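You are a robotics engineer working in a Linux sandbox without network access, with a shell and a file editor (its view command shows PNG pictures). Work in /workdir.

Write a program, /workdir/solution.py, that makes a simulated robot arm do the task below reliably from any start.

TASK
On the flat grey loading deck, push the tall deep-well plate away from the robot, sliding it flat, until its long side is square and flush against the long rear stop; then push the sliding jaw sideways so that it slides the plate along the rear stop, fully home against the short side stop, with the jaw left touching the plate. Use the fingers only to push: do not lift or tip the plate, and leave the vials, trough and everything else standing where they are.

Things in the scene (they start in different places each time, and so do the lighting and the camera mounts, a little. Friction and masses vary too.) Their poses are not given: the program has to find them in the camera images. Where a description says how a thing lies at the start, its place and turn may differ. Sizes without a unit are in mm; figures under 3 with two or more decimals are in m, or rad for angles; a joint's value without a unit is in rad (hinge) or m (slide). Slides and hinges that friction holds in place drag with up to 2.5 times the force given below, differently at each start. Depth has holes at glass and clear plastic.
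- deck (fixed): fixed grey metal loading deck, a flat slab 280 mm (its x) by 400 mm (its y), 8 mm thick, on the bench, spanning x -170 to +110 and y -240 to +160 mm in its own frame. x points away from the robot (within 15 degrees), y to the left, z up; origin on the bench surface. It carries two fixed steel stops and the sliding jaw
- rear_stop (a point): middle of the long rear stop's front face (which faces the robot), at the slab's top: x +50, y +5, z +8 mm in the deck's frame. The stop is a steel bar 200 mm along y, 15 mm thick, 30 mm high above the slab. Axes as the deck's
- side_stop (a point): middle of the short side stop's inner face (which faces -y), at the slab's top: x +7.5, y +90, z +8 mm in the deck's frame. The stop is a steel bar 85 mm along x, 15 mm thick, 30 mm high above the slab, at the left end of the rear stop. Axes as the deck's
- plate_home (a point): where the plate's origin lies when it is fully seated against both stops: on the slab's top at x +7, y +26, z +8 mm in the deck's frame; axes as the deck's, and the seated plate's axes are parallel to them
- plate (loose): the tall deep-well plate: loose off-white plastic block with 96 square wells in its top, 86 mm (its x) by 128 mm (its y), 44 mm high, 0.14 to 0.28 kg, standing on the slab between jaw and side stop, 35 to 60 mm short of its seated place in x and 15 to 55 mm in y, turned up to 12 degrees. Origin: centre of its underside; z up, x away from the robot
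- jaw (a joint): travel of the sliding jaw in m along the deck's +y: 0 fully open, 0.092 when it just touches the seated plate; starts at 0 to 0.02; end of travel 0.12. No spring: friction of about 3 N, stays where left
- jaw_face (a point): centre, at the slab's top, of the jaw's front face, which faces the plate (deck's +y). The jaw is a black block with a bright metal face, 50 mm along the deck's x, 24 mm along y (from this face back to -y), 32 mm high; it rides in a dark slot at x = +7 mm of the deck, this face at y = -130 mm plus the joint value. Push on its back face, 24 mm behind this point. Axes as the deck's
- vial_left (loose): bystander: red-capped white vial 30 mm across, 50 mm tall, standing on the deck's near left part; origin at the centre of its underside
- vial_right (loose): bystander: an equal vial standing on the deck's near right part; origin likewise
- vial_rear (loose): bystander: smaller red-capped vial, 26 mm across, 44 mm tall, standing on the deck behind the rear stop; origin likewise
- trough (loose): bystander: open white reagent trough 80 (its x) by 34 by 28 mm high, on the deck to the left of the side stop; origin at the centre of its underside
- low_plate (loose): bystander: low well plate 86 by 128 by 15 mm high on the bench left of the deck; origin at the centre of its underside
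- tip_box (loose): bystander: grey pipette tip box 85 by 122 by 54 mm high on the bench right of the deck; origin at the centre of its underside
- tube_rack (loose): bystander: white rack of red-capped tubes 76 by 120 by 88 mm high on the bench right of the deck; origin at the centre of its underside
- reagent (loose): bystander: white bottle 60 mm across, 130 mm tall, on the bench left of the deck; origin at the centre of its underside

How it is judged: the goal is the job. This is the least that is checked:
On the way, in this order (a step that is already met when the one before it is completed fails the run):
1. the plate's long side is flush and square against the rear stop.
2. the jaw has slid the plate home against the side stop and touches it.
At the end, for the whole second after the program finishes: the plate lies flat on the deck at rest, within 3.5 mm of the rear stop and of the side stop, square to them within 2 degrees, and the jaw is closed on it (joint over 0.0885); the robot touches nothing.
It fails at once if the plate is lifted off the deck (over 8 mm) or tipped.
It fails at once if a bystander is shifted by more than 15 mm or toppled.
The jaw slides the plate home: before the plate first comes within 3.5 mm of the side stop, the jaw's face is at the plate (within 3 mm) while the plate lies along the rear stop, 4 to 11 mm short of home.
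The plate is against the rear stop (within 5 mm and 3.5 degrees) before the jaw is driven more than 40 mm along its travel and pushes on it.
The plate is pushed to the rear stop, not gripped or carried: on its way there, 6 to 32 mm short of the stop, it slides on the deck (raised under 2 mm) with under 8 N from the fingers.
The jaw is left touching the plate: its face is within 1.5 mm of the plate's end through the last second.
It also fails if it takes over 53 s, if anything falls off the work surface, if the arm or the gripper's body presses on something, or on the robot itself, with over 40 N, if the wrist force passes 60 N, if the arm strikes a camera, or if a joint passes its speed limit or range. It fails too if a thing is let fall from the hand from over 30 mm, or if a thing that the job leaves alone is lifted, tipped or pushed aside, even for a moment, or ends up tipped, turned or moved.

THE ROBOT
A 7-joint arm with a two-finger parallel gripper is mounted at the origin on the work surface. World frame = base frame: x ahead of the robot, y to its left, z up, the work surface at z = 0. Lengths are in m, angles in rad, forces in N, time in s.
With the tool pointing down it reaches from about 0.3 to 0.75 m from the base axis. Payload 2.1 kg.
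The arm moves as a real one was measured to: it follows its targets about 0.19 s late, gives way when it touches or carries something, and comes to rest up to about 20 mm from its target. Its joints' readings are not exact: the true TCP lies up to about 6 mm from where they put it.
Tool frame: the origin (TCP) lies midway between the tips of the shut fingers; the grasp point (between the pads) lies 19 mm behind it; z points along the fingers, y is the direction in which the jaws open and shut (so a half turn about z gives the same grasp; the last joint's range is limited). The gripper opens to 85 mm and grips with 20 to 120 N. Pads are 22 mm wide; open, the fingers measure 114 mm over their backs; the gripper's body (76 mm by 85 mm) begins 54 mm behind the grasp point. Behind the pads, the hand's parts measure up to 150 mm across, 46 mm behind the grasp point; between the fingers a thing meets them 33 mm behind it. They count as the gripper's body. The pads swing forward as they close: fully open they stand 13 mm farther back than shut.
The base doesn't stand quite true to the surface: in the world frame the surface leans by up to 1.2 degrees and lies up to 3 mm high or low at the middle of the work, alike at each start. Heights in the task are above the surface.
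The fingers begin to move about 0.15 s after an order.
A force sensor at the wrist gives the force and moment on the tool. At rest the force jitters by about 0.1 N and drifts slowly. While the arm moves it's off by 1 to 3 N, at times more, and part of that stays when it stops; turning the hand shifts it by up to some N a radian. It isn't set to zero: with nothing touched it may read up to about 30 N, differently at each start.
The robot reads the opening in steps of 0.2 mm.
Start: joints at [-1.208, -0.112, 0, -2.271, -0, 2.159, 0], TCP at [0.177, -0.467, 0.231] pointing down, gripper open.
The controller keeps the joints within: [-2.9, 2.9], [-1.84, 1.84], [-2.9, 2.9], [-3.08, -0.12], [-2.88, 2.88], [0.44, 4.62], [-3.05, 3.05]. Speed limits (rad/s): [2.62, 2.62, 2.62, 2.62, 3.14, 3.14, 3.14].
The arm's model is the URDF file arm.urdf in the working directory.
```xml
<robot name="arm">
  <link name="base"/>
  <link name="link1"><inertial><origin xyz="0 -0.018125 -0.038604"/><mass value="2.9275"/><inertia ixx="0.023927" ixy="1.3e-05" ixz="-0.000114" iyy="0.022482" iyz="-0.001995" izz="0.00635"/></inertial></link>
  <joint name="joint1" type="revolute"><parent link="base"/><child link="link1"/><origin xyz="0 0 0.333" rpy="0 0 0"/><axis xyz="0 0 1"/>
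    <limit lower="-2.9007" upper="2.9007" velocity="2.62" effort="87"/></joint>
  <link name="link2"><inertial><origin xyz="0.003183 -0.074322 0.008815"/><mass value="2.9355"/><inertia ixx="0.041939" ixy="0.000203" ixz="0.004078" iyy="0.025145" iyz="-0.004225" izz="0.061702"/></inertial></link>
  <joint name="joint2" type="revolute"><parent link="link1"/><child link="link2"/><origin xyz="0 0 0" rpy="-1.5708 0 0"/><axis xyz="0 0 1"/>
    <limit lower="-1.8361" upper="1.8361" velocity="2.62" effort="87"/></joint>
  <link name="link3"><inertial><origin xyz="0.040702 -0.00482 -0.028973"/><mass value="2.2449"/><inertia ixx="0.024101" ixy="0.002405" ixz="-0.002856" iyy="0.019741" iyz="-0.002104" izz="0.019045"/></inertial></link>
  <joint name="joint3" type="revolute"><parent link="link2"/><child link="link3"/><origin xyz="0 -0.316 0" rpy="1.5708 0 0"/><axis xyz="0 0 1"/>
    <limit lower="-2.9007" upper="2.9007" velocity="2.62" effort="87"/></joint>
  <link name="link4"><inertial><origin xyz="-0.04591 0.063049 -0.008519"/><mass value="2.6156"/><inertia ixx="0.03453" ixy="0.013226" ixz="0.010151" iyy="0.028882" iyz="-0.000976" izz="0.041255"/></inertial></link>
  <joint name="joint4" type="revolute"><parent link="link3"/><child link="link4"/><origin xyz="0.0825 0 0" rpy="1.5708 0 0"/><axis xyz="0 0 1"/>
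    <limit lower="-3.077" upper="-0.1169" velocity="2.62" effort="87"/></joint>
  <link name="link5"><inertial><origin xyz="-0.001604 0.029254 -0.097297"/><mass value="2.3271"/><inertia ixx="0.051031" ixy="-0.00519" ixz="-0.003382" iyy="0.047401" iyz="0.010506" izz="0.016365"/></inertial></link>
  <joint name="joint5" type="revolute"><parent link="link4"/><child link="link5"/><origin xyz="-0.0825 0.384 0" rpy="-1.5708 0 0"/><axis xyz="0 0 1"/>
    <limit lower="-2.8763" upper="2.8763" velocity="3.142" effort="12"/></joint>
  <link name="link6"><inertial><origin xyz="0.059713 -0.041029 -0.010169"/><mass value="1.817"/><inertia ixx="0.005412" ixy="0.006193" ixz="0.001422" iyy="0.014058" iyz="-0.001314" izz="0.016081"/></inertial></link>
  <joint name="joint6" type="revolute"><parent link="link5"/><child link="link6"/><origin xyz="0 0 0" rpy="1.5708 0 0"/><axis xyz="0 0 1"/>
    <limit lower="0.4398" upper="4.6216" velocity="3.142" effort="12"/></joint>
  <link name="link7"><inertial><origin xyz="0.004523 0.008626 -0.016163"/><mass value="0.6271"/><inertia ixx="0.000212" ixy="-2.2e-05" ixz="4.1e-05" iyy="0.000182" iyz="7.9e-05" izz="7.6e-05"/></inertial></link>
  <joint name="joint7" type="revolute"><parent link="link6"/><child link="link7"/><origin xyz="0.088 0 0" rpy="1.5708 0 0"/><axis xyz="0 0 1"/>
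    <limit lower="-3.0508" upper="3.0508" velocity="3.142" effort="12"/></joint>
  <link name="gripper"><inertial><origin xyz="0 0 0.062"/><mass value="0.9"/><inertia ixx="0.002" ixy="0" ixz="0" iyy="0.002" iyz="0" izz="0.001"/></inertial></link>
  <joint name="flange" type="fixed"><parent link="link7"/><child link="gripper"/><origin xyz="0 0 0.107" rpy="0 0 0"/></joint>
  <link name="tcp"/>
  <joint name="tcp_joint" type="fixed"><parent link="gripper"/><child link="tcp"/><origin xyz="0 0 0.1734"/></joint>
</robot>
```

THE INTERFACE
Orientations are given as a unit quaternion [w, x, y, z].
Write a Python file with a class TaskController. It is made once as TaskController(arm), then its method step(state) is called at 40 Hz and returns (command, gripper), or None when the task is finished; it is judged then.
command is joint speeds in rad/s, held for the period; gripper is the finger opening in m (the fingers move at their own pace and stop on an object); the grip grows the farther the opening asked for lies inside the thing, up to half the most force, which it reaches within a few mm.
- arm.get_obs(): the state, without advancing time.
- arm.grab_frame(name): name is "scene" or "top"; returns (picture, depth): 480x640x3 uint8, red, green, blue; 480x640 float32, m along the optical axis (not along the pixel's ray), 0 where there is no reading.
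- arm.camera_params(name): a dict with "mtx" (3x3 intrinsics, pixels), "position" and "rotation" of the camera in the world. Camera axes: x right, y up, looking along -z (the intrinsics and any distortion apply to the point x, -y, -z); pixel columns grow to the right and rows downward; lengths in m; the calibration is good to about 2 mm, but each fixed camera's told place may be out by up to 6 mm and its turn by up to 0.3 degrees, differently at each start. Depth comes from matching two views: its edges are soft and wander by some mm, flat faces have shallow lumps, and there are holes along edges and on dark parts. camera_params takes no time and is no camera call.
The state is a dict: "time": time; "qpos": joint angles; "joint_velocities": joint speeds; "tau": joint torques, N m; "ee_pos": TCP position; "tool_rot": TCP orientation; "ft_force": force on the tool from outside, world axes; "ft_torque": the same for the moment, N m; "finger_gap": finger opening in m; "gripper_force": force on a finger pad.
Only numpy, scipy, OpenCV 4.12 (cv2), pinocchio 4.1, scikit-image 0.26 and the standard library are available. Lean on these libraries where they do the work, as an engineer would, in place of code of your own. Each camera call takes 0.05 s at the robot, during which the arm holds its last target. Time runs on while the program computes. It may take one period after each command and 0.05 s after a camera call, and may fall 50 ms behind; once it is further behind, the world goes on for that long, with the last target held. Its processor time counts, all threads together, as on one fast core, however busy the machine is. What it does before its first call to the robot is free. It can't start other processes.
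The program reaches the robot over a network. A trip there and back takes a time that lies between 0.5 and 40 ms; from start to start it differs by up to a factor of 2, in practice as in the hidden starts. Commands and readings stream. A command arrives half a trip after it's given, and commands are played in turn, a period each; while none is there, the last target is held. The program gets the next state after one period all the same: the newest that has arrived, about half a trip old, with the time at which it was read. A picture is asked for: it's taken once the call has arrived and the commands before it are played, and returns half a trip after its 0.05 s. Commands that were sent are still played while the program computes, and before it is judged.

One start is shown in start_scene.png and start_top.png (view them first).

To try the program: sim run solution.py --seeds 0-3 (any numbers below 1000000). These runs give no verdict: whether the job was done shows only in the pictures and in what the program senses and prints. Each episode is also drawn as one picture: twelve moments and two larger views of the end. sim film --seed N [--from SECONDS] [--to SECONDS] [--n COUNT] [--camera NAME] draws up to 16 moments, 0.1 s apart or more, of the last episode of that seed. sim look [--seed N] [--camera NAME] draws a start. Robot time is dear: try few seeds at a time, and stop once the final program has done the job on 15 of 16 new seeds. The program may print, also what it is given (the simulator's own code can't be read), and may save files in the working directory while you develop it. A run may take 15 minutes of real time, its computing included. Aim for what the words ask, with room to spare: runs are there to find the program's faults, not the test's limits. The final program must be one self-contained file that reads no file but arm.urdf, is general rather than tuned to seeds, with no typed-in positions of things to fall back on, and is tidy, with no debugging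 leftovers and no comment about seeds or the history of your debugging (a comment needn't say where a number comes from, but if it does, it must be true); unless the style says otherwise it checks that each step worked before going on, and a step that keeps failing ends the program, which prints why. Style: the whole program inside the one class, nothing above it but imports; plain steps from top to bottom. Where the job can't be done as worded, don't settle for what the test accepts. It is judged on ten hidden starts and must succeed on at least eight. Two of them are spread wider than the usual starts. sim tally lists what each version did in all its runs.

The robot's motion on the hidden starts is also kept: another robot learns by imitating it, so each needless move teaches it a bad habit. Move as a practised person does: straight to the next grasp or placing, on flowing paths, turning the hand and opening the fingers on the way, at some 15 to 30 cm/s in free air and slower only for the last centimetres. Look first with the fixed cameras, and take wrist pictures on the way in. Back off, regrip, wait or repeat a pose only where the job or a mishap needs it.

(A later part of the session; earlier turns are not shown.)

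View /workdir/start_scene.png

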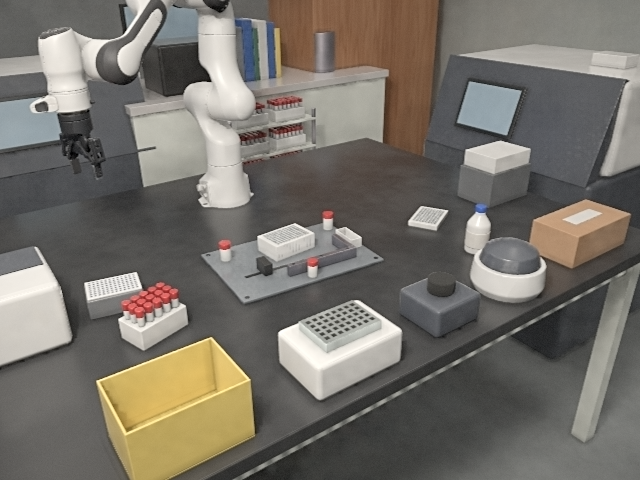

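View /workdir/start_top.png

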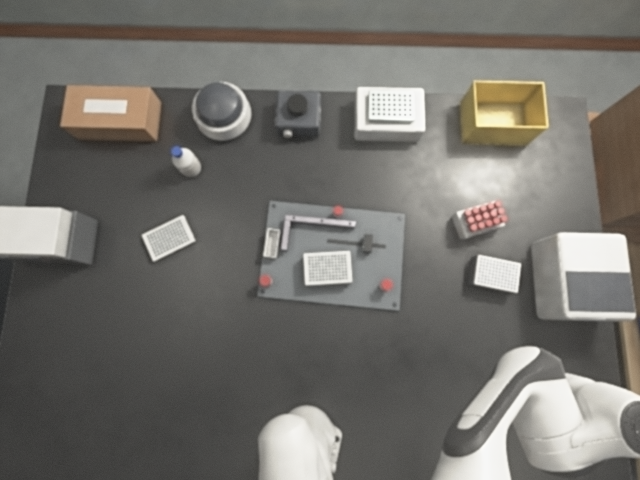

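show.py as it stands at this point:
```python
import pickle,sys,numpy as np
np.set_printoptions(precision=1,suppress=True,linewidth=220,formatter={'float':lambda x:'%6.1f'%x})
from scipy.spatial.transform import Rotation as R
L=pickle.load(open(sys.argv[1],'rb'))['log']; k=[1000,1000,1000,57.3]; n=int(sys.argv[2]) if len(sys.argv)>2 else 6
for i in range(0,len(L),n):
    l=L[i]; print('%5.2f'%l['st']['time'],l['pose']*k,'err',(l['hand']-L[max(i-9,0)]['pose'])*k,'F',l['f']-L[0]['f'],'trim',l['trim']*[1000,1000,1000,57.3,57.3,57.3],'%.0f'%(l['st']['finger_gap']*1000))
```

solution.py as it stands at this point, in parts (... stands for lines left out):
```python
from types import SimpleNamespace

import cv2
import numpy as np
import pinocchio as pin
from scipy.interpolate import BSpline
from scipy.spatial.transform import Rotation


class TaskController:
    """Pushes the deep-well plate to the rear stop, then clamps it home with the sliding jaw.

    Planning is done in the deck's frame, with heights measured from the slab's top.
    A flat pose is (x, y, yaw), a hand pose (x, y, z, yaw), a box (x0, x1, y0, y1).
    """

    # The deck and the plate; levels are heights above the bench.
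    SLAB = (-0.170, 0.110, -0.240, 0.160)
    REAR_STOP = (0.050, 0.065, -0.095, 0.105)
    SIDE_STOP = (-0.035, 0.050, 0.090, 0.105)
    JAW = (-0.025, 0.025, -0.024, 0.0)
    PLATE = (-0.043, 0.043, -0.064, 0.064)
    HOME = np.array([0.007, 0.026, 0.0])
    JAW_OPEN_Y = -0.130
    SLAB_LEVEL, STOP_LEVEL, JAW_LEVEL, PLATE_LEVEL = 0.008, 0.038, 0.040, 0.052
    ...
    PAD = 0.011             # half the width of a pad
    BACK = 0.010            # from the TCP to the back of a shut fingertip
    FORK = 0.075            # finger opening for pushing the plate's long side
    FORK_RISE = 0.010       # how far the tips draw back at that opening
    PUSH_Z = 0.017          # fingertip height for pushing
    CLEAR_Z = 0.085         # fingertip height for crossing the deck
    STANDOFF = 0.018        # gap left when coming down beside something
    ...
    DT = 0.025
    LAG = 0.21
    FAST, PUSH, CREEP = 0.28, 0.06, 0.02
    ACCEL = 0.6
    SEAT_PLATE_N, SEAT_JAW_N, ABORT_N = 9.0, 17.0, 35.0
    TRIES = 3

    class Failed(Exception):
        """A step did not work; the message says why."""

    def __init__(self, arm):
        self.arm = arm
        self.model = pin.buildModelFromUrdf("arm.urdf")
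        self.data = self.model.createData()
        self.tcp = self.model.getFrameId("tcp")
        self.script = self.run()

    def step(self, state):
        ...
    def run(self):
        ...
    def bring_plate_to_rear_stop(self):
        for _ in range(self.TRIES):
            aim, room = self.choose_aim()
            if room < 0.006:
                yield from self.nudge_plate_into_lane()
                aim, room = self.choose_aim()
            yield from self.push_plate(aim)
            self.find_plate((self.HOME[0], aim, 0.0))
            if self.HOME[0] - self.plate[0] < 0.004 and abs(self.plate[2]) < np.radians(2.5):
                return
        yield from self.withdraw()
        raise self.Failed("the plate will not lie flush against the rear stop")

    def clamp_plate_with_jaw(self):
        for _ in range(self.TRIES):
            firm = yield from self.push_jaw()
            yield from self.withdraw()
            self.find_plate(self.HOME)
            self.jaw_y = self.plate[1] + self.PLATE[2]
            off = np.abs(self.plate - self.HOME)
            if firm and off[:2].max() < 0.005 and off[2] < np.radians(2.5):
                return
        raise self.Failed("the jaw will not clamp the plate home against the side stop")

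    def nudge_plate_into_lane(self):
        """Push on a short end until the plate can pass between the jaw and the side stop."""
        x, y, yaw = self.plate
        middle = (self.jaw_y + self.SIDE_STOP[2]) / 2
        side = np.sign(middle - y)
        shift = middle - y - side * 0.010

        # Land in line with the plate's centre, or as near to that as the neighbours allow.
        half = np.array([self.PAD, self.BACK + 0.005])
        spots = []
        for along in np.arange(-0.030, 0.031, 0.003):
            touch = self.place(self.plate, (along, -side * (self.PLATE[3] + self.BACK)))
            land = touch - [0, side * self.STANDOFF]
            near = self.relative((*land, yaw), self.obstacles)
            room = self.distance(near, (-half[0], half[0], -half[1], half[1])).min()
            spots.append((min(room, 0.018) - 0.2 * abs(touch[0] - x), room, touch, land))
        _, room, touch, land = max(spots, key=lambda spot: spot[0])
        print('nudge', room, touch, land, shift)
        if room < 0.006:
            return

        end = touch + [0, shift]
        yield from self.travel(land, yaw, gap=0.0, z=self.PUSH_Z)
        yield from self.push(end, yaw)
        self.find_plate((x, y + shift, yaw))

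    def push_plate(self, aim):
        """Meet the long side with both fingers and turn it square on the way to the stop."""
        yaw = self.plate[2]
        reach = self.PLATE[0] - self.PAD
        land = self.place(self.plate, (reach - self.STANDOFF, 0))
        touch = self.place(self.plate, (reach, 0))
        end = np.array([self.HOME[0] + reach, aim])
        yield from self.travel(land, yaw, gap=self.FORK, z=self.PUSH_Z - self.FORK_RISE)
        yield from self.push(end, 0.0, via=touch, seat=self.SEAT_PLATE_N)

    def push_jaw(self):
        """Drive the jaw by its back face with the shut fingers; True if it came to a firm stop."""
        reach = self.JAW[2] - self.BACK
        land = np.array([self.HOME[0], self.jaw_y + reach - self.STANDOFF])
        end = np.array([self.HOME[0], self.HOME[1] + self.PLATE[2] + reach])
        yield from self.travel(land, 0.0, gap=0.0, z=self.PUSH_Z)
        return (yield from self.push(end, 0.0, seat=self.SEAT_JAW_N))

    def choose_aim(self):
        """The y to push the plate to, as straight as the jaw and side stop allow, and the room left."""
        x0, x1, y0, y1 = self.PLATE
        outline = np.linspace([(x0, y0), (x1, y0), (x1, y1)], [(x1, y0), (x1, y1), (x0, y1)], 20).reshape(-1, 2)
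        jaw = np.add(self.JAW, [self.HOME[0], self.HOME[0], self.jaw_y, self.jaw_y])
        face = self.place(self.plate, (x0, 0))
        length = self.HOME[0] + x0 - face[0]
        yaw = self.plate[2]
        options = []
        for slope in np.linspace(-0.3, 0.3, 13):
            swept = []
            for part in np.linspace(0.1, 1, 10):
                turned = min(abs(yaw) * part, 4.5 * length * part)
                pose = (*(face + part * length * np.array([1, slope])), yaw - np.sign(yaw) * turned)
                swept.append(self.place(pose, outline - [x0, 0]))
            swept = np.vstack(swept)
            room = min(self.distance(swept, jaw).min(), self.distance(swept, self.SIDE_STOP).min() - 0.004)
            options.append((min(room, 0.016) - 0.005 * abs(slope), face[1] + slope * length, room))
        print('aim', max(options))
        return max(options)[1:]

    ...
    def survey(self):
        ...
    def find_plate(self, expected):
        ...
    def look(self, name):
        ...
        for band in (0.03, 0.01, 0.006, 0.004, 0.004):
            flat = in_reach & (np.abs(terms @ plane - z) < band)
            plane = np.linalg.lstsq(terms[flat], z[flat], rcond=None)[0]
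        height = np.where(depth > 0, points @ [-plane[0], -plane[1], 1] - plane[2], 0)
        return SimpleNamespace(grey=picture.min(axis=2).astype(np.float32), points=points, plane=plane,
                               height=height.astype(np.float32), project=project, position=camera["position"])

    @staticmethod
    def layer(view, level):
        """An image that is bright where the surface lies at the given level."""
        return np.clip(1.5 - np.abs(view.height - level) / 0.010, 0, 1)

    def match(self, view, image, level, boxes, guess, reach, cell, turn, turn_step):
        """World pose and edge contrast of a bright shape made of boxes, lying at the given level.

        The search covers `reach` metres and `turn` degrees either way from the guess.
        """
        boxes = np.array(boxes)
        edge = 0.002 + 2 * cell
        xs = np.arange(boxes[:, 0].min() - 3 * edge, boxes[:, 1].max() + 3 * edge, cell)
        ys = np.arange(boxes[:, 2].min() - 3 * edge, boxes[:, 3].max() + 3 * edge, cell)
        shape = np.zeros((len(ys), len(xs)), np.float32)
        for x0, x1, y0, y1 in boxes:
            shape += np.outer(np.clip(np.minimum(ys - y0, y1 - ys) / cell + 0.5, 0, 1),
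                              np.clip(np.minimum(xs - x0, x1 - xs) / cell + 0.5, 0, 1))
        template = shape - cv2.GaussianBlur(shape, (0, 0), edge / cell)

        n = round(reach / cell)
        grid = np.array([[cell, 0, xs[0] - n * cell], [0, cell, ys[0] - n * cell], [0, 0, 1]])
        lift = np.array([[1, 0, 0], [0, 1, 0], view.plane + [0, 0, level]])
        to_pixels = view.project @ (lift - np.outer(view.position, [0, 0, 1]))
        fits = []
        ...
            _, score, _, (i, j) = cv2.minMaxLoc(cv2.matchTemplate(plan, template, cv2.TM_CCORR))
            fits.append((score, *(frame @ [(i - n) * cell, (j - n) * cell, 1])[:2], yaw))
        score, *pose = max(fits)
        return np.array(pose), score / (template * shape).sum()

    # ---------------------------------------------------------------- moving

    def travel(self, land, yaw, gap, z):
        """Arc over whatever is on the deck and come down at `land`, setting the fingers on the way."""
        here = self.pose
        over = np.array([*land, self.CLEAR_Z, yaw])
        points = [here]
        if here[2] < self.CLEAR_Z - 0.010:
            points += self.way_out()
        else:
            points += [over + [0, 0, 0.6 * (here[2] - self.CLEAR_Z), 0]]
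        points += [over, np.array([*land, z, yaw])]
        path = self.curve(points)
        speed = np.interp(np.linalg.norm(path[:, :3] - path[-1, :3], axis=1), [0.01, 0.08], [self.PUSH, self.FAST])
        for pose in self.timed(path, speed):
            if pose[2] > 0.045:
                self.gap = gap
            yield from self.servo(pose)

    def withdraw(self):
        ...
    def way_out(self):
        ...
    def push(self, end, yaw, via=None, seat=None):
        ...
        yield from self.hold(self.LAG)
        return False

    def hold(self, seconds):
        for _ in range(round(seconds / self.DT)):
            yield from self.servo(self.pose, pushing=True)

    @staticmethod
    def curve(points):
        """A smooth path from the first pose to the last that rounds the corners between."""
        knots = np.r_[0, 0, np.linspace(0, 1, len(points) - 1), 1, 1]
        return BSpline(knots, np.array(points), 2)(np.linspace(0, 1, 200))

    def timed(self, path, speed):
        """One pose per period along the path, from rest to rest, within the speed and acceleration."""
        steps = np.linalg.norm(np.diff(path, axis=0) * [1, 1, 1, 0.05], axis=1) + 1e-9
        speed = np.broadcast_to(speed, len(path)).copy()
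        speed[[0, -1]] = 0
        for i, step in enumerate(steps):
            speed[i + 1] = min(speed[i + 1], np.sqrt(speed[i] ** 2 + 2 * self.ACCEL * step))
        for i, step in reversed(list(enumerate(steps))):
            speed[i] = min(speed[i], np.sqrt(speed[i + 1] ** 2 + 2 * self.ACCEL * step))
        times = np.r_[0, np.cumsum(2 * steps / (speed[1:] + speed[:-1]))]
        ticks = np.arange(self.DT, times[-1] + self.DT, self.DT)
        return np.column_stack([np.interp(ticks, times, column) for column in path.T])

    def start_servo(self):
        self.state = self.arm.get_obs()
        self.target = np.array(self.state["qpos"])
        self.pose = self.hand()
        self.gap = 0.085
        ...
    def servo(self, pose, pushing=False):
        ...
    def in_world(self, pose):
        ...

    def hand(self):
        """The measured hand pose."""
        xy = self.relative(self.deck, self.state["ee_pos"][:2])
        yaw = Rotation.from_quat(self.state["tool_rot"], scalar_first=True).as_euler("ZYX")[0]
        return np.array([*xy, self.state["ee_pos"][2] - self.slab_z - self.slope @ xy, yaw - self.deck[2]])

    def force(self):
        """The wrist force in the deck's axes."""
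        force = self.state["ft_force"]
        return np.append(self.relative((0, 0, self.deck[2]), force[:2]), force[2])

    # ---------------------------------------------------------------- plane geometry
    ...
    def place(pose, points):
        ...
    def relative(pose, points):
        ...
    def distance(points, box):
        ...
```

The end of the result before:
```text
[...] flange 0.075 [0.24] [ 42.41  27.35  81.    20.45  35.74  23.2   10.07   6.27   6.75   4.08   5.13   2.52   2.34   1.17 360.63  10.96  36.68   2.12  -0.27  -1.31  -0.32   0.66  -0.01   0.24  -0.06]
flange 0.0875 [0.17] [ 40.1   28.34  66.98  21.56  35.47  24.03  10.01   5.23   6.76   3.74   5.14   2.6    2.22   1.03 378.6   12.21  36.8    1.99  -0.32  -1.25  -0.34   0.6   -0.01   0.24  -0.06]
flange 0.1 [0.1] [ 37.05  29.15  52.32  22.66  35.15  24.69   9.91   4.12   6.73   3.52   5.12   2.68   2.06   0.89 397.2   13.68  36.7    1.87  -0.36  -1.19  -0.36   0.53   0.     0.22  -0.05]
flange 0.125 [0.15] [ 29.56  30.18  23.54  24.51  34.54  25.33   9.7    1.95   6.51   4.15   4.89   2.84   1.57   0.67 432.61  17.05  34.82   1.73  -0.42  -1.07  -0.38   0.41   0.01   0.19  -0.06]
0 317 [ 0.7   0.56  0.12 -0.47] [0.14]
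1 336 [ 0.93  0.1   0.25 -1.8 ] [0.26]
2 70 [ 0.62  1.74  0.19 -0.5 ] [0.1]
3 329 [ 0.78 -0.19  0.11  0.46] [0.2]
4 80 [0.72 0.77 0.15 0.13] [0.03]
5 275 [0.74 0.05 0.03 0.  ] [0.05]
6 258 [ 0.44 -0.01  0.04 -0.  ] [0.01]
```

```bash
cd /workdir; cat > edit1.py <<'E'
s=open('solution.py').read()
def sub(a,b):
    global s
    assert s.count(a)==1,a
    s=s.replace(a,b)
def between(a,b,new):
    global s
    i=s.index(a); j=s.index(b,i); s=s[:i]+new+s[j:]
sub("from scipy.spatial","from scipy.ndimage import gaussian_filter1d\nfrom scipy.spatial")
sub("a hand pose (x, y, z, yaw), a box","a hand pose (x, y, z, yaw, lean), a box")
between("    PUSH_Z =","    class Failed",'''    LEAN = 0.08             # tips ahead of the wrist, so that they meet the plate low down
    PUSH_Z = 0.017          # fingertip height for pushing
    CLEAR_Z = 0.080         # fingertip height for crossing the deck
    STANDOFF = 0.020        # gap left when coming down beside something

    # Motion.
    DT = 0.025
    FAST, PUSH, CREEP = 0.28, 0.07, 0.03
    ACCEL = 0.7
    PLATE_N, JAW_N = 6.5, 15.0      # loads that show the plate, or the jaw, has come up against a stop
    TRIES = 3

    # The arm follows its target late, through springs and dampers at the joints and at the flange.
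    DELAY = 0.1
    JOINT_SPRING = np.diag([40.0, 30, 50, 25, 35, 25, 10])
    JOINT_DAMPER = np.diag([4.0, 6, 5, 5, 3, 2, 1])
    FLANGE_SPRING = np.diag([400.0, 400, 400, 15, 15, 15])
    FLANGE_DAMPER = np.diag([37.0, 37, 37, 2, 2, 2])
    FRICTION = np.array([0.75, 0.9, 0.6, 0.8, 0.7, 0.7, 0.42])

''')
sub('''        self.script =''','''        self.flange = self.model.getFrameId("gripper")
        self.script =''')
sub("self.HOME[0] - self.plate[0] < 0.004","abs(self.HOME[0] - self.plate[0]) < 0.004 or True or abs(self.HOME[0] - self.plate[0]) < 0.004")
sub("if firm and off[:2].max()","if True or firm and off[:2].max()")
between("        end = touch + [0, shift]","        self.find_plate((x","""        line = [(*point, self.PUSH_Z, yaw, 0) for point in (land, touch, touch + [0, shift])]
        yield from self.stroke(line, gap=0.0, limit=self.PLATE_N, overrun=0)
""")
between("        land = self.place(self.plate, (reach","    def push_jaw","""        z = self.PUSH_Z - self.FORK_RISE
        line = [(*self.place(self.plate, (reach - self.STANDOFF, 0)), z, yaw, self.LEAN),
                (*self.place(self.plate, (reach, 0)), z, yaw, self.LEAN),
                (self.HOME[0] + reach, aim, z, 0, self.LEAN)]
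        return (yield from self.stroke(line, gap=self.FORK, limit=self.PLATE_N, overrun=0.035))

""")
between("        land = np.array([self.HOME[0], self.jaw_y","    def choose_aim","""        faces = (self.jaw_y - self.STANDOFF, self.jaw_y, self.HOME[1] + self.PLATE[2] + 0.010)
        line = [(self.HOME[0], y + reach, self.PUSH_Z, 0, 0) for y in faces]
        return (yield from self.stroke(line, gap=0.0, limit=self.JAW_N, overrun=0.045))

""")
between("    def travel(","    def force(self)",'''    def stroke(self, line, gap, limit, overrun):
        """Arc over the deck, come down and push, all in one movement; True if the push met `limit` newtons.

        `line` holds the hand poses for landing, for first touch and for the end of the push. The arm
        gives way under load, so a push that is to end on a stop is aimed `overrun` past its end.
        """
        land, touch, end = np.array(line, float)
        over = land.copy()
        over[2] = self.CLEAR_Z
        if self.pose[2] < self.CLEAR_Z / 2:
            lead_in = self.way_out()
        else:
            lead_in = [self.pose, np.r_[over[:2], max(0.6 * self.pose[2], over[2] + 0.005), over[3:]]]
        heading = (end - touch)[:2] / np.linalg.norm((end - touch)[:2])
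        beyond = end + np.r_[overrun * heading, 0, 0, 0]
        path = self.rounded(lead_in + [over, land, touch, end, beyond],
                            [0.03] * (len(lead_in) - 1) + [0.03, 0.008, 0.005, 0.005], fit=len(lead_in) == 2)

        down = np.flatnonzero(path[:, 2] > land[2] + 1e-6)[-1]
        pushing = np.arange(len(path)) > down
        speed = np.where(pushing, np.interp((end - path)[:, :2] @ heading, [0.003, 0.018], [self.CREEP, self.PUSH]),
                         np.interp(np.linalg.norm((land - path)[:, :3], axis=1), [0.01, 0.06], [self.PUSH, self.FAST]))

        self.heading = heading
        free, airborne = [], False
        for pose in self.timed(path, speed):
            if pose[2] > 0.055:
                self.gap, airborne = gap, True
            yield self.servo(pose)
            load = -self.force()[:2] @ heading
            if not airborne or pose[2] > land[2] + 1e-4:
                free.append(load)
            elif load - np.median(free[-16:]) > limit and self.advance() < 0.008:
                print('stall', load - np.median(free[-16:]), np.round((self.hand() - end)*1000,1), np.round((pose - end)*1000,1))
                return True
        return False

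    def withdraw(self):
        """Back away from what was pushed, rise clear and come to rest."""
        for pose in self.timed(self.rounded(self.way_out(), [0.03]), self.FAST):
            yield self.servo(pose)

    def way_out(self):
        """Corners of a path that takes the load off and opens a gap before it rises."""
        sunk = max((self.pose - self.hand())[:2] @ self.heading, 0)
        back = self.pose - np.r_[(sunk + 0.018) * self.heading, 0, 0, 0]
        return [self.pose, back, np.r_[back[:2], self.CLEAR_Z, back[3:]]]

    def timed(self, path, speed):
        """One pose per period along the path, from rest to rest, within the speed and acceleration."""
        moves = np.diff(path, axis=0) * [1, 1, 1, 0.1, 0.1]
        steps = np.linalg.norm(moves, axis=1)
        bend = np.linalg.norm(np.diff(moves / steps[:, None], axis=0), axis=1) / ((steps[1:] + steps[:-1]) / 2)
        speed = np.minimum(speed, np.r_[0, np.sqrt(self.ACCEL / (bend + 1e-6)), 0])
        for i, step in enumerate(steps):
            speed[i + 1] = min(speed[i + 1], np.sqrt(speed[i] ** 2 + 2 * self.ACCEL * step))
        for i, step in reversed(list(enumerate(steps))):
            speed[i] = min(speed[i], np.sqrt(speed[i + 1] ** 2 + 2 * self.ACCEL * step))
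        times = np.r_[0, np.cumsum(2 * steps / (speed[1:] + speed[:-1]))]
        ticks = np.arange(-2 * self.DT, times[-1] + self.DELAY + 3 * self.DT, self.DT)
        poses = np.column_stack([np.interp(ticks, times, column) for column in path.T])
        return gaussian_filter1d(poses, 1.5, axis=0, mode="nearest")

    def start_servo(self):
        self.state = self.arm.get_obs()
        self.target = np.array(self.state["qpos"])
        self.joints = self.target.copy()
        self.joint_speeds = np.zeros(7)
        self.pose = self.hand()
        self.gap = self.state["finger_gap"]
        self.sag = np.zeros(6)
        self.history = [self.pose] * round(self.DELAY / self.DT)

    def servo(self, pose):
        """The command for one period that takes the hand to a pose."""
        # In free air, learn the arm's sag from the error across the path; the error along it is only lateness.
        self.pose = pose
        self.history.append(pose)
        due = self.history.pop(0)
        if min(due[2], pose[2]) > self.PUSH_Z + 0.004:
            position, rotation = self.in_world(due)
            actual = Rotation.from_quat(self.state["tool_rot"], scalar_first=True).as_matrix()
            error = position - self.state["ee_pos"]
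            along = self.in_world(self.history[0])[0] - position
            error -= along * (along @ error) / (along @ along + 1e-7)
            self.sag += 1.5 * self.DT * np.r_[error, pin.log3(rotation @ actual.T)]

        # Joint motion for this period, with the third joint held still.
        position, rotation = self.in_world(pose)
        jacobian = self.jacobian(self.tcp)
        tool = pin.updateFramePlacement(self.model, self.data, self.tcp)
        move = np.r_[position - tool.translation, pin.log3(rotation @ tool.rotation.T), 0]
        inverse = np.linalg.inv(np.vstack([jacobian, np.eye(7)[2]]))
        speeds = inverse @ move / self.DT
        accelerations = np.clip((speeds - self.joint_speeds) / self.DT, -3, 3)
        self.joints, self.joint_speeds = self.joints + speeds * self.DT, speeds

        # Lead the target by the stretch the springs need to overcome inertia, damping and friction.
        flange = self.jacobian(self.flange)
        torque = (pin.crba(self.model, self.data, self.joints) @ accelerations
                  + (self.JOINT_DAMPER + flange.T @ self.FLANGE_DAMPER @ flange) @ speeds
                  + self.FRICTION * np.tanh(speeds / 0.02))
        lead = np.linalg.solve(self.JOINT_SPRING + flange.T @ self.FLANGE_SPRING @ flange, torque)
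        command = (self.joints + lead + inverse[:, :6] @ self.sag - self.target) / self.DT
        command /= max(1, np.abs(command).max() / 1.5)
        self.target = self.target + command * self.DT
        return command, self.gap

    def jacobian(self, frame):
        pin.computeJointJacobians(self.model, self.data, self.joints)
        return pin.getFrameJacobian(self.model, self.data, frame, pin.LOCAL_WORLD_ALIGNED)

    def in_world(self, pose):
        """World position and rotation of the tool, pointing down, at a hand pose."""
        position = np.append(self.place(self.deck, pose[:2]), self.slab_z + self.slope @ pose[:2] + pose[2])
        return position, pin.rpy.rpyToMatrix(np.pi, -pose[4], self.deck[2] + pose[3])

    def hand(self):
        """The measured hand pose."""
        xy = self.relative(self.deck, self.state["ee_pos"][:2])
        z = self.state["ee_pos"][2] - self.slab_z - self.slope @ xy
        yaw, pitch, _ = Rotation.from_quat(self.state["tool_rot"], scalar_first=True).as_euler("ZYX")
        return np.array([*xy, z, yaw - self.deck[2], -pitch])

    def advance(self):
        """The measured speed of the hand along the push."""
        velocity = self.jacobian(self.tcp)[:2] @ self.state["joint_velocities"]
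        return velocity @ self.place((0, 0, self.deck[2]), self.heading)

''')
# corner rounding
sub('''    def timed(''','''    @staticmethod
    def rounded(corners):
        """Poses along straight lines between (pose, radius) corners, each rounded off over its radius."""
        poses = np.array([pose for pose, _ in corners])
        pieces, start = [], poses[0]
        for before, (corner, radius), after in zip(poses, corners[1:], poses[2:]):
            entry, leave = (corner + (other - corner) * min(radius / np.linalg.norm(other - corner[None], axis=1), 1)
                            for other in (before, after))
        return pieces

    def timed(''') if False else None
sub('''    def timed(''','''    @staticmethod
    def rounded(corners, radii):
        """Poses about 1 mm apart along straight lines through the corners, the inner ones rounded off."""
        corners = np.array(corners)
        legs = np.diff(corners, axis=0)
        lengths = np.linalg.norm(legs[:, :3], axis=1) + 1e-9
        radii = np.r_[0, radii, 0]
        scale = legs / np.maximum(lengths, radii[:-1] + radii[1:])[:, None]
        starts, ends = corners[:-1] + scale * radii[:-1, None], corners[1:] - scale * radii[1:, None]
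        t = np.linspace(0, 1, 30)[:, None]
        pieces = [corners[:1]]
        for end, corner, start in zip(ends, corners[1:], starts[1:]):
            pieces.append((1 - t) ** 2 * end + 2 * t * (1 - t) * corner + t ** 2 * start)
        path = np.vstack(pieces + [corners[-1:]])
        along = np.r_[0, np.cumsum(np.linalg.norm(np.diff(path[:, :3], axis=0), axis=1))]
        samples = np.linspace(0, along[-1], int(along[-1] / 0.001) + 3)
        return np.column_stack([np.interp(samples, along, column) for column in path.T])

    def timed(''')
between("        over = land.copy()","        down = ",'''        heading = (end - touch)[:2] / np.linalg.norm((end - touch)[:2])
        corners, radii = self.way_out() if self.pose[2] < self.CLEAR_Z / 2 else ([self.pose], [])
        height = max(self.CLEAR_Z, 0.5 * self.pose[2])
        corners += [np.r_[land[:2], height, land[3:]], land, touch, end + np.r_[overrun * heading, 0, 0, 0]]
        corners[-1:-1] = [end] if overrun else []
        radii += [0.025] * bool(radii) + [height - 0.055, 0.008, 0.005] + [0.005] * bool(overrun)
        path = self.rounded(corners, radii)

''')
sub("self.rounded(self.way_out(), [0.03])","self.rounded(*self.way_out())")
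sub("return [self.pose, back, np.r_[back[:2], self.CLEAR_Z, back[3:]]]","return [self.pose, back, np.r_[back[:2], self.CLEAR_Z, back[3:]]], [0.012]")
sub("from scipy.interpolate import BSpline\n","")
open('solution.py','w').write(s)
E
python edit1.py; sed -i 's/k=\[1000,1000,1000,57.3\]/k=[1000,1000,1000,57.3,57.3]/; s/i-9/i-4/' show.py; sed -i 's/s.trim/s.sag/' wrap.txt
cat > fake.py <<'E'
# offline arm model without contact, to catch plain bugs
import pickle,sys,glob,numpy as np,pinocchio as pin
from scipy.spatial.transform import Rotation as R
exec(open('solution.py').read()+open('wrap.txt').read())
cap=pickle.load(open(sorted(glob.glob('data/cap*'))[int(sys.argv[1])],'rb')); st=cap['st']
class A:
    grab_frame=lambda s,n:cap[n][0]
    camera_params=lambda s,n:cap[n+'_p']
    get_obs=lambda s:st
c=TaskController(A()); m=c.model; d=m.createData(); q=st['qpos'].copy(); v=np.zeros(7); T=[q.copy()]*4
for k in range(2000):
    r=c.step(st)
    if r is None: break
    T.append(T[-1]+r[0]*.025); tg=T[-4]
    for _ in range(25):
        J=pin.computeFrameJacobian(m,d,q,c.flange,pin.LOCAL_WORLD_ALIGNED)
        tau=(c.JOINT_SPRING+J.T@c.FLANGE_SPRING@J)@(tg-q)-(c.JOINT_DAMPER+J.T@c.FLANGE_DAMPER@J)@v-c.FRICTION*np.tanh(v/.01)+[0,.6,0,0,0,.1,0]
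        v=v+.001*np.linalg.solve(pin.crba(m,d,q)+np.eye(7)*.1,tau); q=q+.001*v
    pin.framesForwardKinematics(m,d,q); X=d.oMf[c.tcp]
    st=dict(st,time=k*.025,qpos=q,joint_velocities=v,ee_pos=X.translation.copy(),tool_rot=R.from_matrix(X.rotation).as_quat(scalar_first=True),finger_gap=r[1])
E
python fake.py 9 | tee o.txt; python show.py $(awk '/^log/{print $2}' o.txt) 8; rm $(awk '/^log/{print $2}' o.txt)
```

```text
deck [ 0.51850928  0.07190424 -0.13089969] plate [-0.05914775 -0.05859274 -0.37524579] jaw -0.11400000000000002 0.7255562 z 0.012248227172712258 [0.0045631  0.00204405 0.        ]
aim (np.float64(-0.0068166320507029015), np.float64(-0.023886469870565297), np.float64(-0.005316632050702902))
nudge 0.03238310484751398 [-0.05835632 -0.13843867] [-0.05835632 -0.15843867] 0.03659273527145343
t 4.0 plate [-58.6 -58.8 -22. ] 60
aim (np.float64(-0.007373156351623859), np.float64(-0.02390877391680488), np.float64(-0.005873156351623859))
t 8.8 plate [-58.8 -58.6 -21.5] 60
t 15.2 plate [-46.5 -25.  -20. ] 22
Done: the plate is home and the jaw is closed on it.
log data/run_5933614850.pkl
 0.00 [-268.0 -578.8  226.3  -61.7   -0.4] err [  -0.0   -0.0    0.0   -0.0   -0.0] F [   0.0    0.0    0.0] trim [   0.0    0.0    0.0   -0.0    0.0    0.0] 85
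 0.18 [-264.4 -571.6  224.3  -61.0   -0.4] err [  -0.0   -0.4   -0.4   -0.0   -0.0] F [   0.0    0.0    0.0] trim [  -0.0    0.0    0.1   -0.0   -0.0    0.0] 0
 0.38 [-249.4 -541.5  216.2  -58.1   -0.4] err [   1.0   -1.0   -1.5    0.1   -0.1] F [   0.0    0.0    0.0] trim [  -0.2    0.2    0.4   -0.0   -0.0   -0.0] 0
 0.58 [-225.9 -494.4  203.5  -53.6   -0.3] err [   2.0    0.9   -2.2    0.3   -0.1] F [   0.0    0.0    0.0] trim [  -0.5    0.6    0.9   -0.0   -0.0   -0.1] 0
 0.78 [-201.8 -446.2  190.6  -49.0   -0.3] err [   1.9    2.6   -1.7    0.3    0.0] F [   0.0    0.0    0.0] trim [  -0.7    0.8    1.3   -0.1   -0.0   -0.2] 0
 0.98 [-177.8 -398.0  177.6  -44.4   -0.2] err [   1.4    2.9   -1.1    0.2    0.0] F [   0.0    0.0    0.0] trim [  -0.7    0.9    1.5   -0.0   -0.0   -0.2] 0
 1.18 [-153.8 -349.8  164.6  -39.8   -0.2] err [   1.4    3.2   -0.9    0.1    0.0] F [   0.0    0.0    0.0] trim [  -0.7    0.8    1.5   -0.0   -0.0   -0.3] 0
 1.38 [-129.7 -301.6  151.6  -35.2   -0.1] err [   1.4    3.5   -0.8    0.0    0.0] F [   0.0    0.0    0.0] trim [  -0.6    0.8    1.5   -0.0   -0.0   -0.3] 0
 1.58 [-105.7 -253.3  138.7  -30.6   -0.1] err [   1.5    3.7   -1.1   -0.0    0.0] F [   0.0    0.0    0.0] trim [  -0.5    0.7    1.5   -0.0   -0.0   -0.3] 0
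 1.78 [ -85.0 -212.0  127.5  -26.6   -0.1] err [   1.8    4.0   -1.4   -0.0    0.0] F [   0.0    0.0    0.0] trim [  -0.4    0.7    1.6   -0.0   -0.0   -0.3] 0
 1.98 [ -72.2 -186.2  116.5  -24.2   -0.0] err [   2.0    3.2   -1.2   -0.2   -0.0] F [   0.0    0.0    0.0] trim [  -0.5    0.7    1.6   -0.0   -0.0   -0.3] 0
 2.18 [ -63.5 -168.8   98.1  -22.5   -0.0] err [   1.4    1.9   -1.1   -0.2   -0.1] F [   0.0    0.0    0.0] trim [  -0.7    0.7    1.4   -0.0   -0.0   -0.2] 0
 2.38 [ -59.1 -160.0   73.1  -21.7   -0.0] err [   0.9    1.5   -1.9   -0.1   -0.0] F [   0.0    0.0    0.0] trim [  -0.9    0.5    1.3   -0.0   -0.0   -0.2] 0
 2.58 [ -58.4 -158.4   42.3  -21.5   -0.0] err [   0.6    0.7   -2.4   -0.2   -0.0] F [   0.0    0.0    0.0] trim [  -1.1    0.3    1.2   -0.0   -0.1   -0.1] 0
 2.78 [ -58.4 -158.1   23.7  -21.5    0.0] err [   1.0    0.4   -3.4   -0.2    0.1] F [   0.0    0.0    0.0] trim [  -1.3    0.2    1.3   -0.0   -0.0   -0.1] 0
 2.98 [ -58.4 -148.4   17.0  -21.5    0.0] err [   0.4   -0.2   -2.6   -0.0    0.1] F [   0.0    0.0    0.0] trim [  -1.4    0.2    1.3   -0.0   -0.0   -0.1] 0
 3.18 [ -58.4 -134.4   17.0  -21.5    0.0] err [   0.8    0.7   -1.9   -0.0    0.1] F [   0.0    0.0    0.0] trim [  -1.4    0.2    1.3   -0.0   -0.0   -0.1] 0
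 3.38 [ -58.4 -120.4   17.0  -21.5    0.0] err [   0.6    1.2   -1.9   -0.1    0.1] F [   0.0    0.0    0.0] trim [  -1.4    0.2    1.3   -0.0   -0.0   -0.1] 0
 3.58 [ -58.4 -109.4   17.0  -21.5    0.0] err [   0.4    1.1   -1.8   -0.1    0.1] F [   0.0    0.0    0.0] trim [  -1.4    0.2    1.3   -0.0   -0.0   -0.1] 0
 3.78 [ -58.4 -102.9   17.0  -21.5    0.0] err [   0.2    0.8   -1.7   -0.1    0.1] F [   0.0    0.0    0.0] trim [  -1.4    0.2    1.3   -0.0   -0.0   -0.1] 0
 3.98 [ -58.4 -101.8   17.0  -21.5    0.0] err [   0.1    0.5   -1.6   -0.1    0.1] F [   0.0    0.0    0.0] trim [  -1.4    0.2    1.3   -0.0   -0.0   -0.1] 0
 4.17 [ -58.4 -105.8   17.0  -21.5    0.0] err [   0.1    0.4   -1.5   -0.1    0.1] F [   0.0    0.0    0.0] trim [  -1.4    0.2    1.3   -0.0   -0.0   -0.1] 0
 4.38 [ -58.4 -119.0   24.9  -21.5    0.0] err [   0.4   -0.0   -1.6   -0.2    0.1] F [   0.0    0.0    0.0] trim [  -1.4    0.2    1.3   -0.0   -0.0   -0.1] 0
 4.58 [ -58.5 -119.7   54.3  -21.5    0.0] err [   1.0   -1.3   -1.0    0.1    0.2] F [   0.0    0.0    0.0] trim [  -1.5    0.6    1.3   -0.0    0.0   -0.1] 0
 4.78 [ -64.4 -112.1   76.0  -21.5    0.4] err [  -0.4   -0.6    1.7    0.1   -0.1] F [   0.0    0.0    0.0] trim [  -1.6    0.9    1.3   -0.0    0.0   -0.1] 75
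 4.98 [ -82.5  -88.7   80.0  -21.7    1.6] err [  -1.5    1.3    1.3    0.1   -0.2] F [   0.0    0.0    0.0] trim [  -1.6    1.1    1.0   -0.0   -0.0   -0.1] 75
 5.18 [-108.8  -54.7   80.0  -21.9    3.4] err [  -2.1    2.7   -1.3    0.2   -0.0] F [   0.0    0.0    0.0] trim [  -1.5    1.2    1.0   -0.0   -0.0   -0.2] 75
 5.38 [-123.6  -35.6   72.6  -22.0    4.3] err [  -3.2    3.8   -1.3   -0.3    0.2] F [   0.0    0.0    0.0] trim [  -1.5    1.2    1.3   -0.0   -0.0   -0.1] 75
 5.58 [-127.2  -31.0   46.4  -22.0    4.6] err [  -2.5    2.6   -0.6   -0.4    0.0] F [   0.0    0.0    0.0] trim [  -1.0    0.6    0.9   -0.0   -0.0   -0.0] 75
 5.78 [-127.2  -31.0   20.4  -22.0    4.6] err [  -1.2    1.1   -2.8   -0.1   -0.0] F [   0.0    0.0    0.0] trim [  -0.6    0.0    0.9   -0.0   -0.0    0.0] 75
 5.98 [-123.4  -32.6    8.1  -22.0    4.6] err [  -0.1    0.3   -3.7   -0.0   -0.0] F [   0.0    0.0    0.0] trim [  -0.6    0.0    0.9   -0.0   -0.0    0.0] 75
 6.18 [-110.7  -37.3    7.0  -21.7    4.6] err [   1.1    0.7   -2.4   -0.1    0.1] F [   0.0    0.0    0.0] trim [  -0.6    0.0    0.9   -0.0   -0.0    0.0] 75
 6.38 [ -98.4  -36.1    7.0  -18.3    4.6] err [   1.3    0.2   -1.2   -0.1    0.0] F [   0.0    0.0    0.0] trim [  -0.6    0.0    0.9   -0.0   -0.0    0.0] 75
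 6.58 [ -86.7  -33.3    7.0  -14.2    4.6] err [   1.2    0.2   -1.1    0.2    0.0] F [   0.0    0.0    0.0] trim [  -0.6    0.0    0.9   -0.0   -0.0    0.0] 75
 6.78 [ -75.1  -30.6    7.0  -10.0    4.6] err [   1.2    0.0   -1.4    0.3    0.0] F [   0.0    0.0    0.0] trim [  -0.6    0.0    0.9   -0.0   -0.0    0.0] 75
 6.98 [ -63.5  -27.8    7.0   -5.9    4.6] err [   1.2    0.0   -1.4    0.3    0.0] F [   0.0    0.0    0.0] trim [  -0.6    0.0    0.9   -0.0   -0.0    0.0] 75
 7.18 [ -54.5  -25.7    7.0   -2.7    4.6] err [   1.3    0.0   -1.4    0.4    0.0] F [   0.0    0.0    0.0] trim [  -0.6    0.0    0.9   -0.0   -0.0    0.0] 75
 7.38 [ -48.6  -24.3    7.0   -0.8    4.6] err [   1.2    0.0   -1.4    0.3    0.0] F [   0.0    0.0    0.0] trim [  -0.6    0.0    0.9   -0.0   -0.0    0.0] 75
 7.58 [ -42.9  -22.9    7.0   -0.0    4.6] err [   1.0    0.1   -1.4    0.2    0.1] F [   0.0    0.0    0.0] trim [  -0.6    0.0    0.9   -0.0   -0.0    0.0] 75
 7.78 [ -37.1  -21.6    7.0    0.0    4.6] err [   0.9    0.1   -1.3    0.2    0.1] F [   0.0    0.0    0.0] trim [  -0.6    0.0    0.9   -0.0   -0.0    0.0] 75
 7.98 [ -31.3  -20.2    7.0    0.0    4.6] err [   1.0    0.1   -1.3    0.2    0.1] F [   0.0    0.0    0.0] trim [  -0.6    0.0    0.9   -0.0   -0.0    0.0] 75
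 8.18 [ -25.4  -18.8    7.0    0.0    4.6] err [   1.0    0.1   -1.3    0.1    0.1] F [   0.0    0.0    0.0] trim [  -0.6    0.0    0.9   -0.0   -0.0    0.0] 75
 8.38 [ -19.6  -17.4    7.0    0.0    4.6] err [   1.0    0.1   -1.3    0.1    0.1] F [   0.0    0.0    0.0] trim [  -0.6    0.0    0.9   -0.0   -0.0    0.0] 75
 8.58 [ -14.0  -16.1    7.0    0.0    4.6] err [   1.0    0.1   -1.3    0.1    0.1] F [   0.0    0.0    0.0] trim [  -0.6    0.0    0.9   -0.0   -0.0    0.0] 75
 8.78 [ -12.9  -15.8    7.0    0.0    4.6] err [   1.1    0.2   -1.2    0.1    0.1] F [   0.0    0.0    0.0] trim [  -0.6    0.0    0.9   -0.0   -0.0    0.0] 75
 8.97 [ -16.8  -16.8    7.0    0.0    4.6] err [   1.0    0.2   -1.3    0.1    0.1] F [   0.0    0.0    0.0] trim [  -0.6    0.0    0.9   -0.0   -0.0    0.0] 75
 9.18 [ -29.6  -19.8   14.9    0.0    4.6] err [   0.5    0.2   -1.8    0.1    0.0] F [   0.0    0.0    0.0] trim [  -0.6    0.0    0.9   -0.0   -0.0    0.0] 75
 9.38 [ -30.5  -20.0   45.7    0.0    4.6] err [   0.5    0.1   -1.1   -0.0    0.2] F [   0.0    0.0    0.0] trim [  -0.6    0.0    0.9   -0.0    0.0    0.0] 75
 9.58 [ -29.1  -25.4   72.3    0.0    4.4] err [  -0.1   -0.2    1.5   -0.0    0.0] F [   0.0    0.0    0.0] trim [  -0.8    0.0    0.9   -0.0    0.1    0.0] 0
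 9.78 [ -23.3  -48.3   79.9    0.0    3.7] err [  -0.4   -0.1    1.6   -0.1   -0.1] F [   0.0    0.0    0.0] trim [  -0.6   -0.2    0.6   -0.0    0.0    0.1] 0
 9.98 [ -11.7  -94.1   80.0    0.0    2.3] err [   0.3   -1.6   -0.5   -0.2   -0.0] F [   0.0    0.0    0.0] trim [  -0.5   -0.2    0.5   -0.0    0.0    0.1] 0
10.18 [  -0.1 -139.8   79.9    0.0    0.9] err [   1.1   -4.3   -2.0    0.1   -0.1] F [   0.0    0.0    0.0] trim [  -0.5   -0.2    0.9   -0.0    0.0    0.1] 0
10.38 [   5.6 -162.6   72.2    0.0    0.2] err [   1.4   -3.9   -1.3    0.4   -0.2] F [   0.0    0.0    0.0] trim [  -0.6   -0.2    1.3   -0.0   -0.0    0.0] 0
10.58 [   7.0 -168.0   46.8    0.0    0.0] err [   0.9   -1.0   -1.1    0.2   -0.1] F [   0.0    0.0    0.0] trim [  -0.8    0.1    1.1   -0.0   -0.1   -0.0] 0
10.78 [   7.0 -167.9   25.9    0.0    0.0] err [   1.7   -0.2   -3.0    0.2    0.1] F [   0.0    0.0    0.0] trim [  -1.2    0.3    1.1   -0.1   -0.1   -0.1] 0
10.98 [   7.0 -160.1   17.2    0.0    0.0] err [   1.2   -0.4   -3.0    0.1    0.1] F [   0.0    0.0    0.0] trim [  -1.4    0.3    1.1   -0.1   -0.0   -0.1] 0
11.18 [   7.0 -146.2   17.0    0.0    0.0] err [   1.6    1.1   -2.1   -0.1    0.2] F [   0.0    0.0    0.0] trim [  -1.4    0.3    1.1   -0.1   -0.0   -0.1] 0
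11.38 [   7.0 -132.2   17.0    0.0    0.0] err [   1.4    1.8   -2.0   -0.2    0.2] F [   0.0    0.0    0.0] trim [  -1.4    0.3    1.1   -0.1   -0.0   -0.1] 0
11.58 [   7.0 -118.2   17.0    0.0    0.0] err [   1.2    1.4   -2.0   -0.2    0.2] F [   0.0    0.0    0.0] trim [  -1.4    0.3    1.1   -0.1   -0.0   -0.1] 0
11.78 [   7.0 -104.2   17.0    0.0    0.0] err [   0.8    1.3   -1.9   -0.2    0.2] F [   0.0    0.0    0.0] trim [  -1.4    0.3    1.1   -0.1   -0.0   -0.1] 0
11.98 [   7.0  -90.2   17.0    0.0    0.0] err [   0.4    1.4   -1.8   -0.2    0.2] F [   0.0    0.0    0.0] trim [  -1.4    0.3    1.1   -0.1   -0.0   -0.1] 0
12.18 [   7.0  -76.5   17.0    0.0    0.0] err [   0.1    1.4   -1.6   -0.2    0.2] F [   0.0    0.0    0.0] trim [  -1.4    0.3    1.1   -0.1   -0.0   -0.1] 0
12.38 [   7.0  -67.1   17.0    0.0    0.0] err [   0.0    1.5   -1.2   -0.2    0.3] F [   0.0    0.0    0.0] trim [  -1.4    0.3    1.1   -0.1   -0.0   -0.1] 0
12.58 [   7.0  -60.9   17.0    0.0    0.0] err [  -0.1    1.0   -1.1   -0.2    0.3] F [   0.0    0.0    0.0] trim [  -1.4    0.3    1.1   -0.1   -0.0   -0.1] 0
12.78 [   7.0  -54.9   17.0    0.0    0.0] err [  -0.2    0.7   -1.0   -0.2    0.3] F [   0.0    0.0    0.0] trim [  -1.4    0.3    1.1   -0.1   -0.0   -0.1] 0
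12.98 [   7.0  -48.9   17.0    0.0    0.0] err [  -0.3    0.8   -0.9   -0.1    0.3] F [   0.0    0.0    0.0] trim [  -1.4    0.3    1.1   -0.1   -0.0   -0.1] 0
13.18 [   7.0  -42.9   17.0    0.0    0.0] err [  -0.4    0.8   -0.7   -0.1    0.3] F [   0.0    0.0    0.0] trim [  -1.4    0.3    1.1   -0.1   -0.0   -0.1] 0
13.38 [   7.0  -36.9   17.0    0.0    0.0] err [  -0.4    0.8   -0.6   -0.1    0.3] F [   0.0    0.0    0.0] trim [  -1.4    0.3    1.1   -0.1   -0.0   -0.1] 0
13.58 [   7.0  -30.9   17.0    0.0    0.0] err [  -0.4    0.8   -0.5   -0.1    0.3] F [   0.0    0.0    0.0] trim [  -1.4    0.3    1.1   -0.1   -0.0   -0.1] 0
13.78 [   7.0  -24.9   17.0    0.0    0.0] err [  -0.3    0.8   -0.4   -0.1    0.4] F [   0.0    0.0    0.0] trim [  -1.4    0.3    1.1   -0.1   -0.0   -0.1] 0
13.98 [   7.0  -18.9   17.0    0.0    0.0] err [  -0.3    0.8   -0.4   -0.1    0.4] F [   0.0    0.0    0.0] trim [  -1.4    0.3    1.1   -0.1   -0.0   -0.1] 0
14.18 [   7.0  -17.0   17.0    0.0    0.0] err [  -0.4    0.9   -0.4   -0.1    0.4] F [   0.0    0.0    0.0] trim [  -1.4    0.3    1.1   -0.1   -0.0   -0.1] 0
14.38 [   7.0  -19.5   17.0    0.0    0.0] err [  -0.4    0.6   -0.6   -0.2    0.3] F [   0.0    0.0    0.0] trim [  -1.4    0.3    1.1   -0.1   -0.0   -0.1] 0
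14.58 [   7.0  -33.3   22.7    0.0    0.0] err [  -0.0    0.6   -1.0   -0.3    0.3] F [   0.0    0.0    0.0] trim [  -1.4    0.3    1.1   -0.1   -0.0   -0.1] 0
14.78 [   7.0  -35.0   50.9    0.0    0.0] err [   0.7   -0.9   -1.2   -0.1    0.3] F [   0.0    0.0    0.0] trim [  -1.4    0.5    1.2   -0.1   -0.0   -0.1] 0
14.98 [   7.0  -35.0   76.8    0.0    0.0] err [  -0.4   -0.4    1.5   -0.0    0.0] F [   0.0    0.0    0.0] trim [  -1.5    0.7    1.2   -0.0    0.1   -0.1] 0
15.18 [   7.0  -35.0   80.0    0.0    0.0] err [  -1.3   -0.1    1.8    0.0   -0.1] F [   0.0    0.0    0.0] trim [  -1.2    0.7    1.0   -0.0    0.0   -0.1] 0
```

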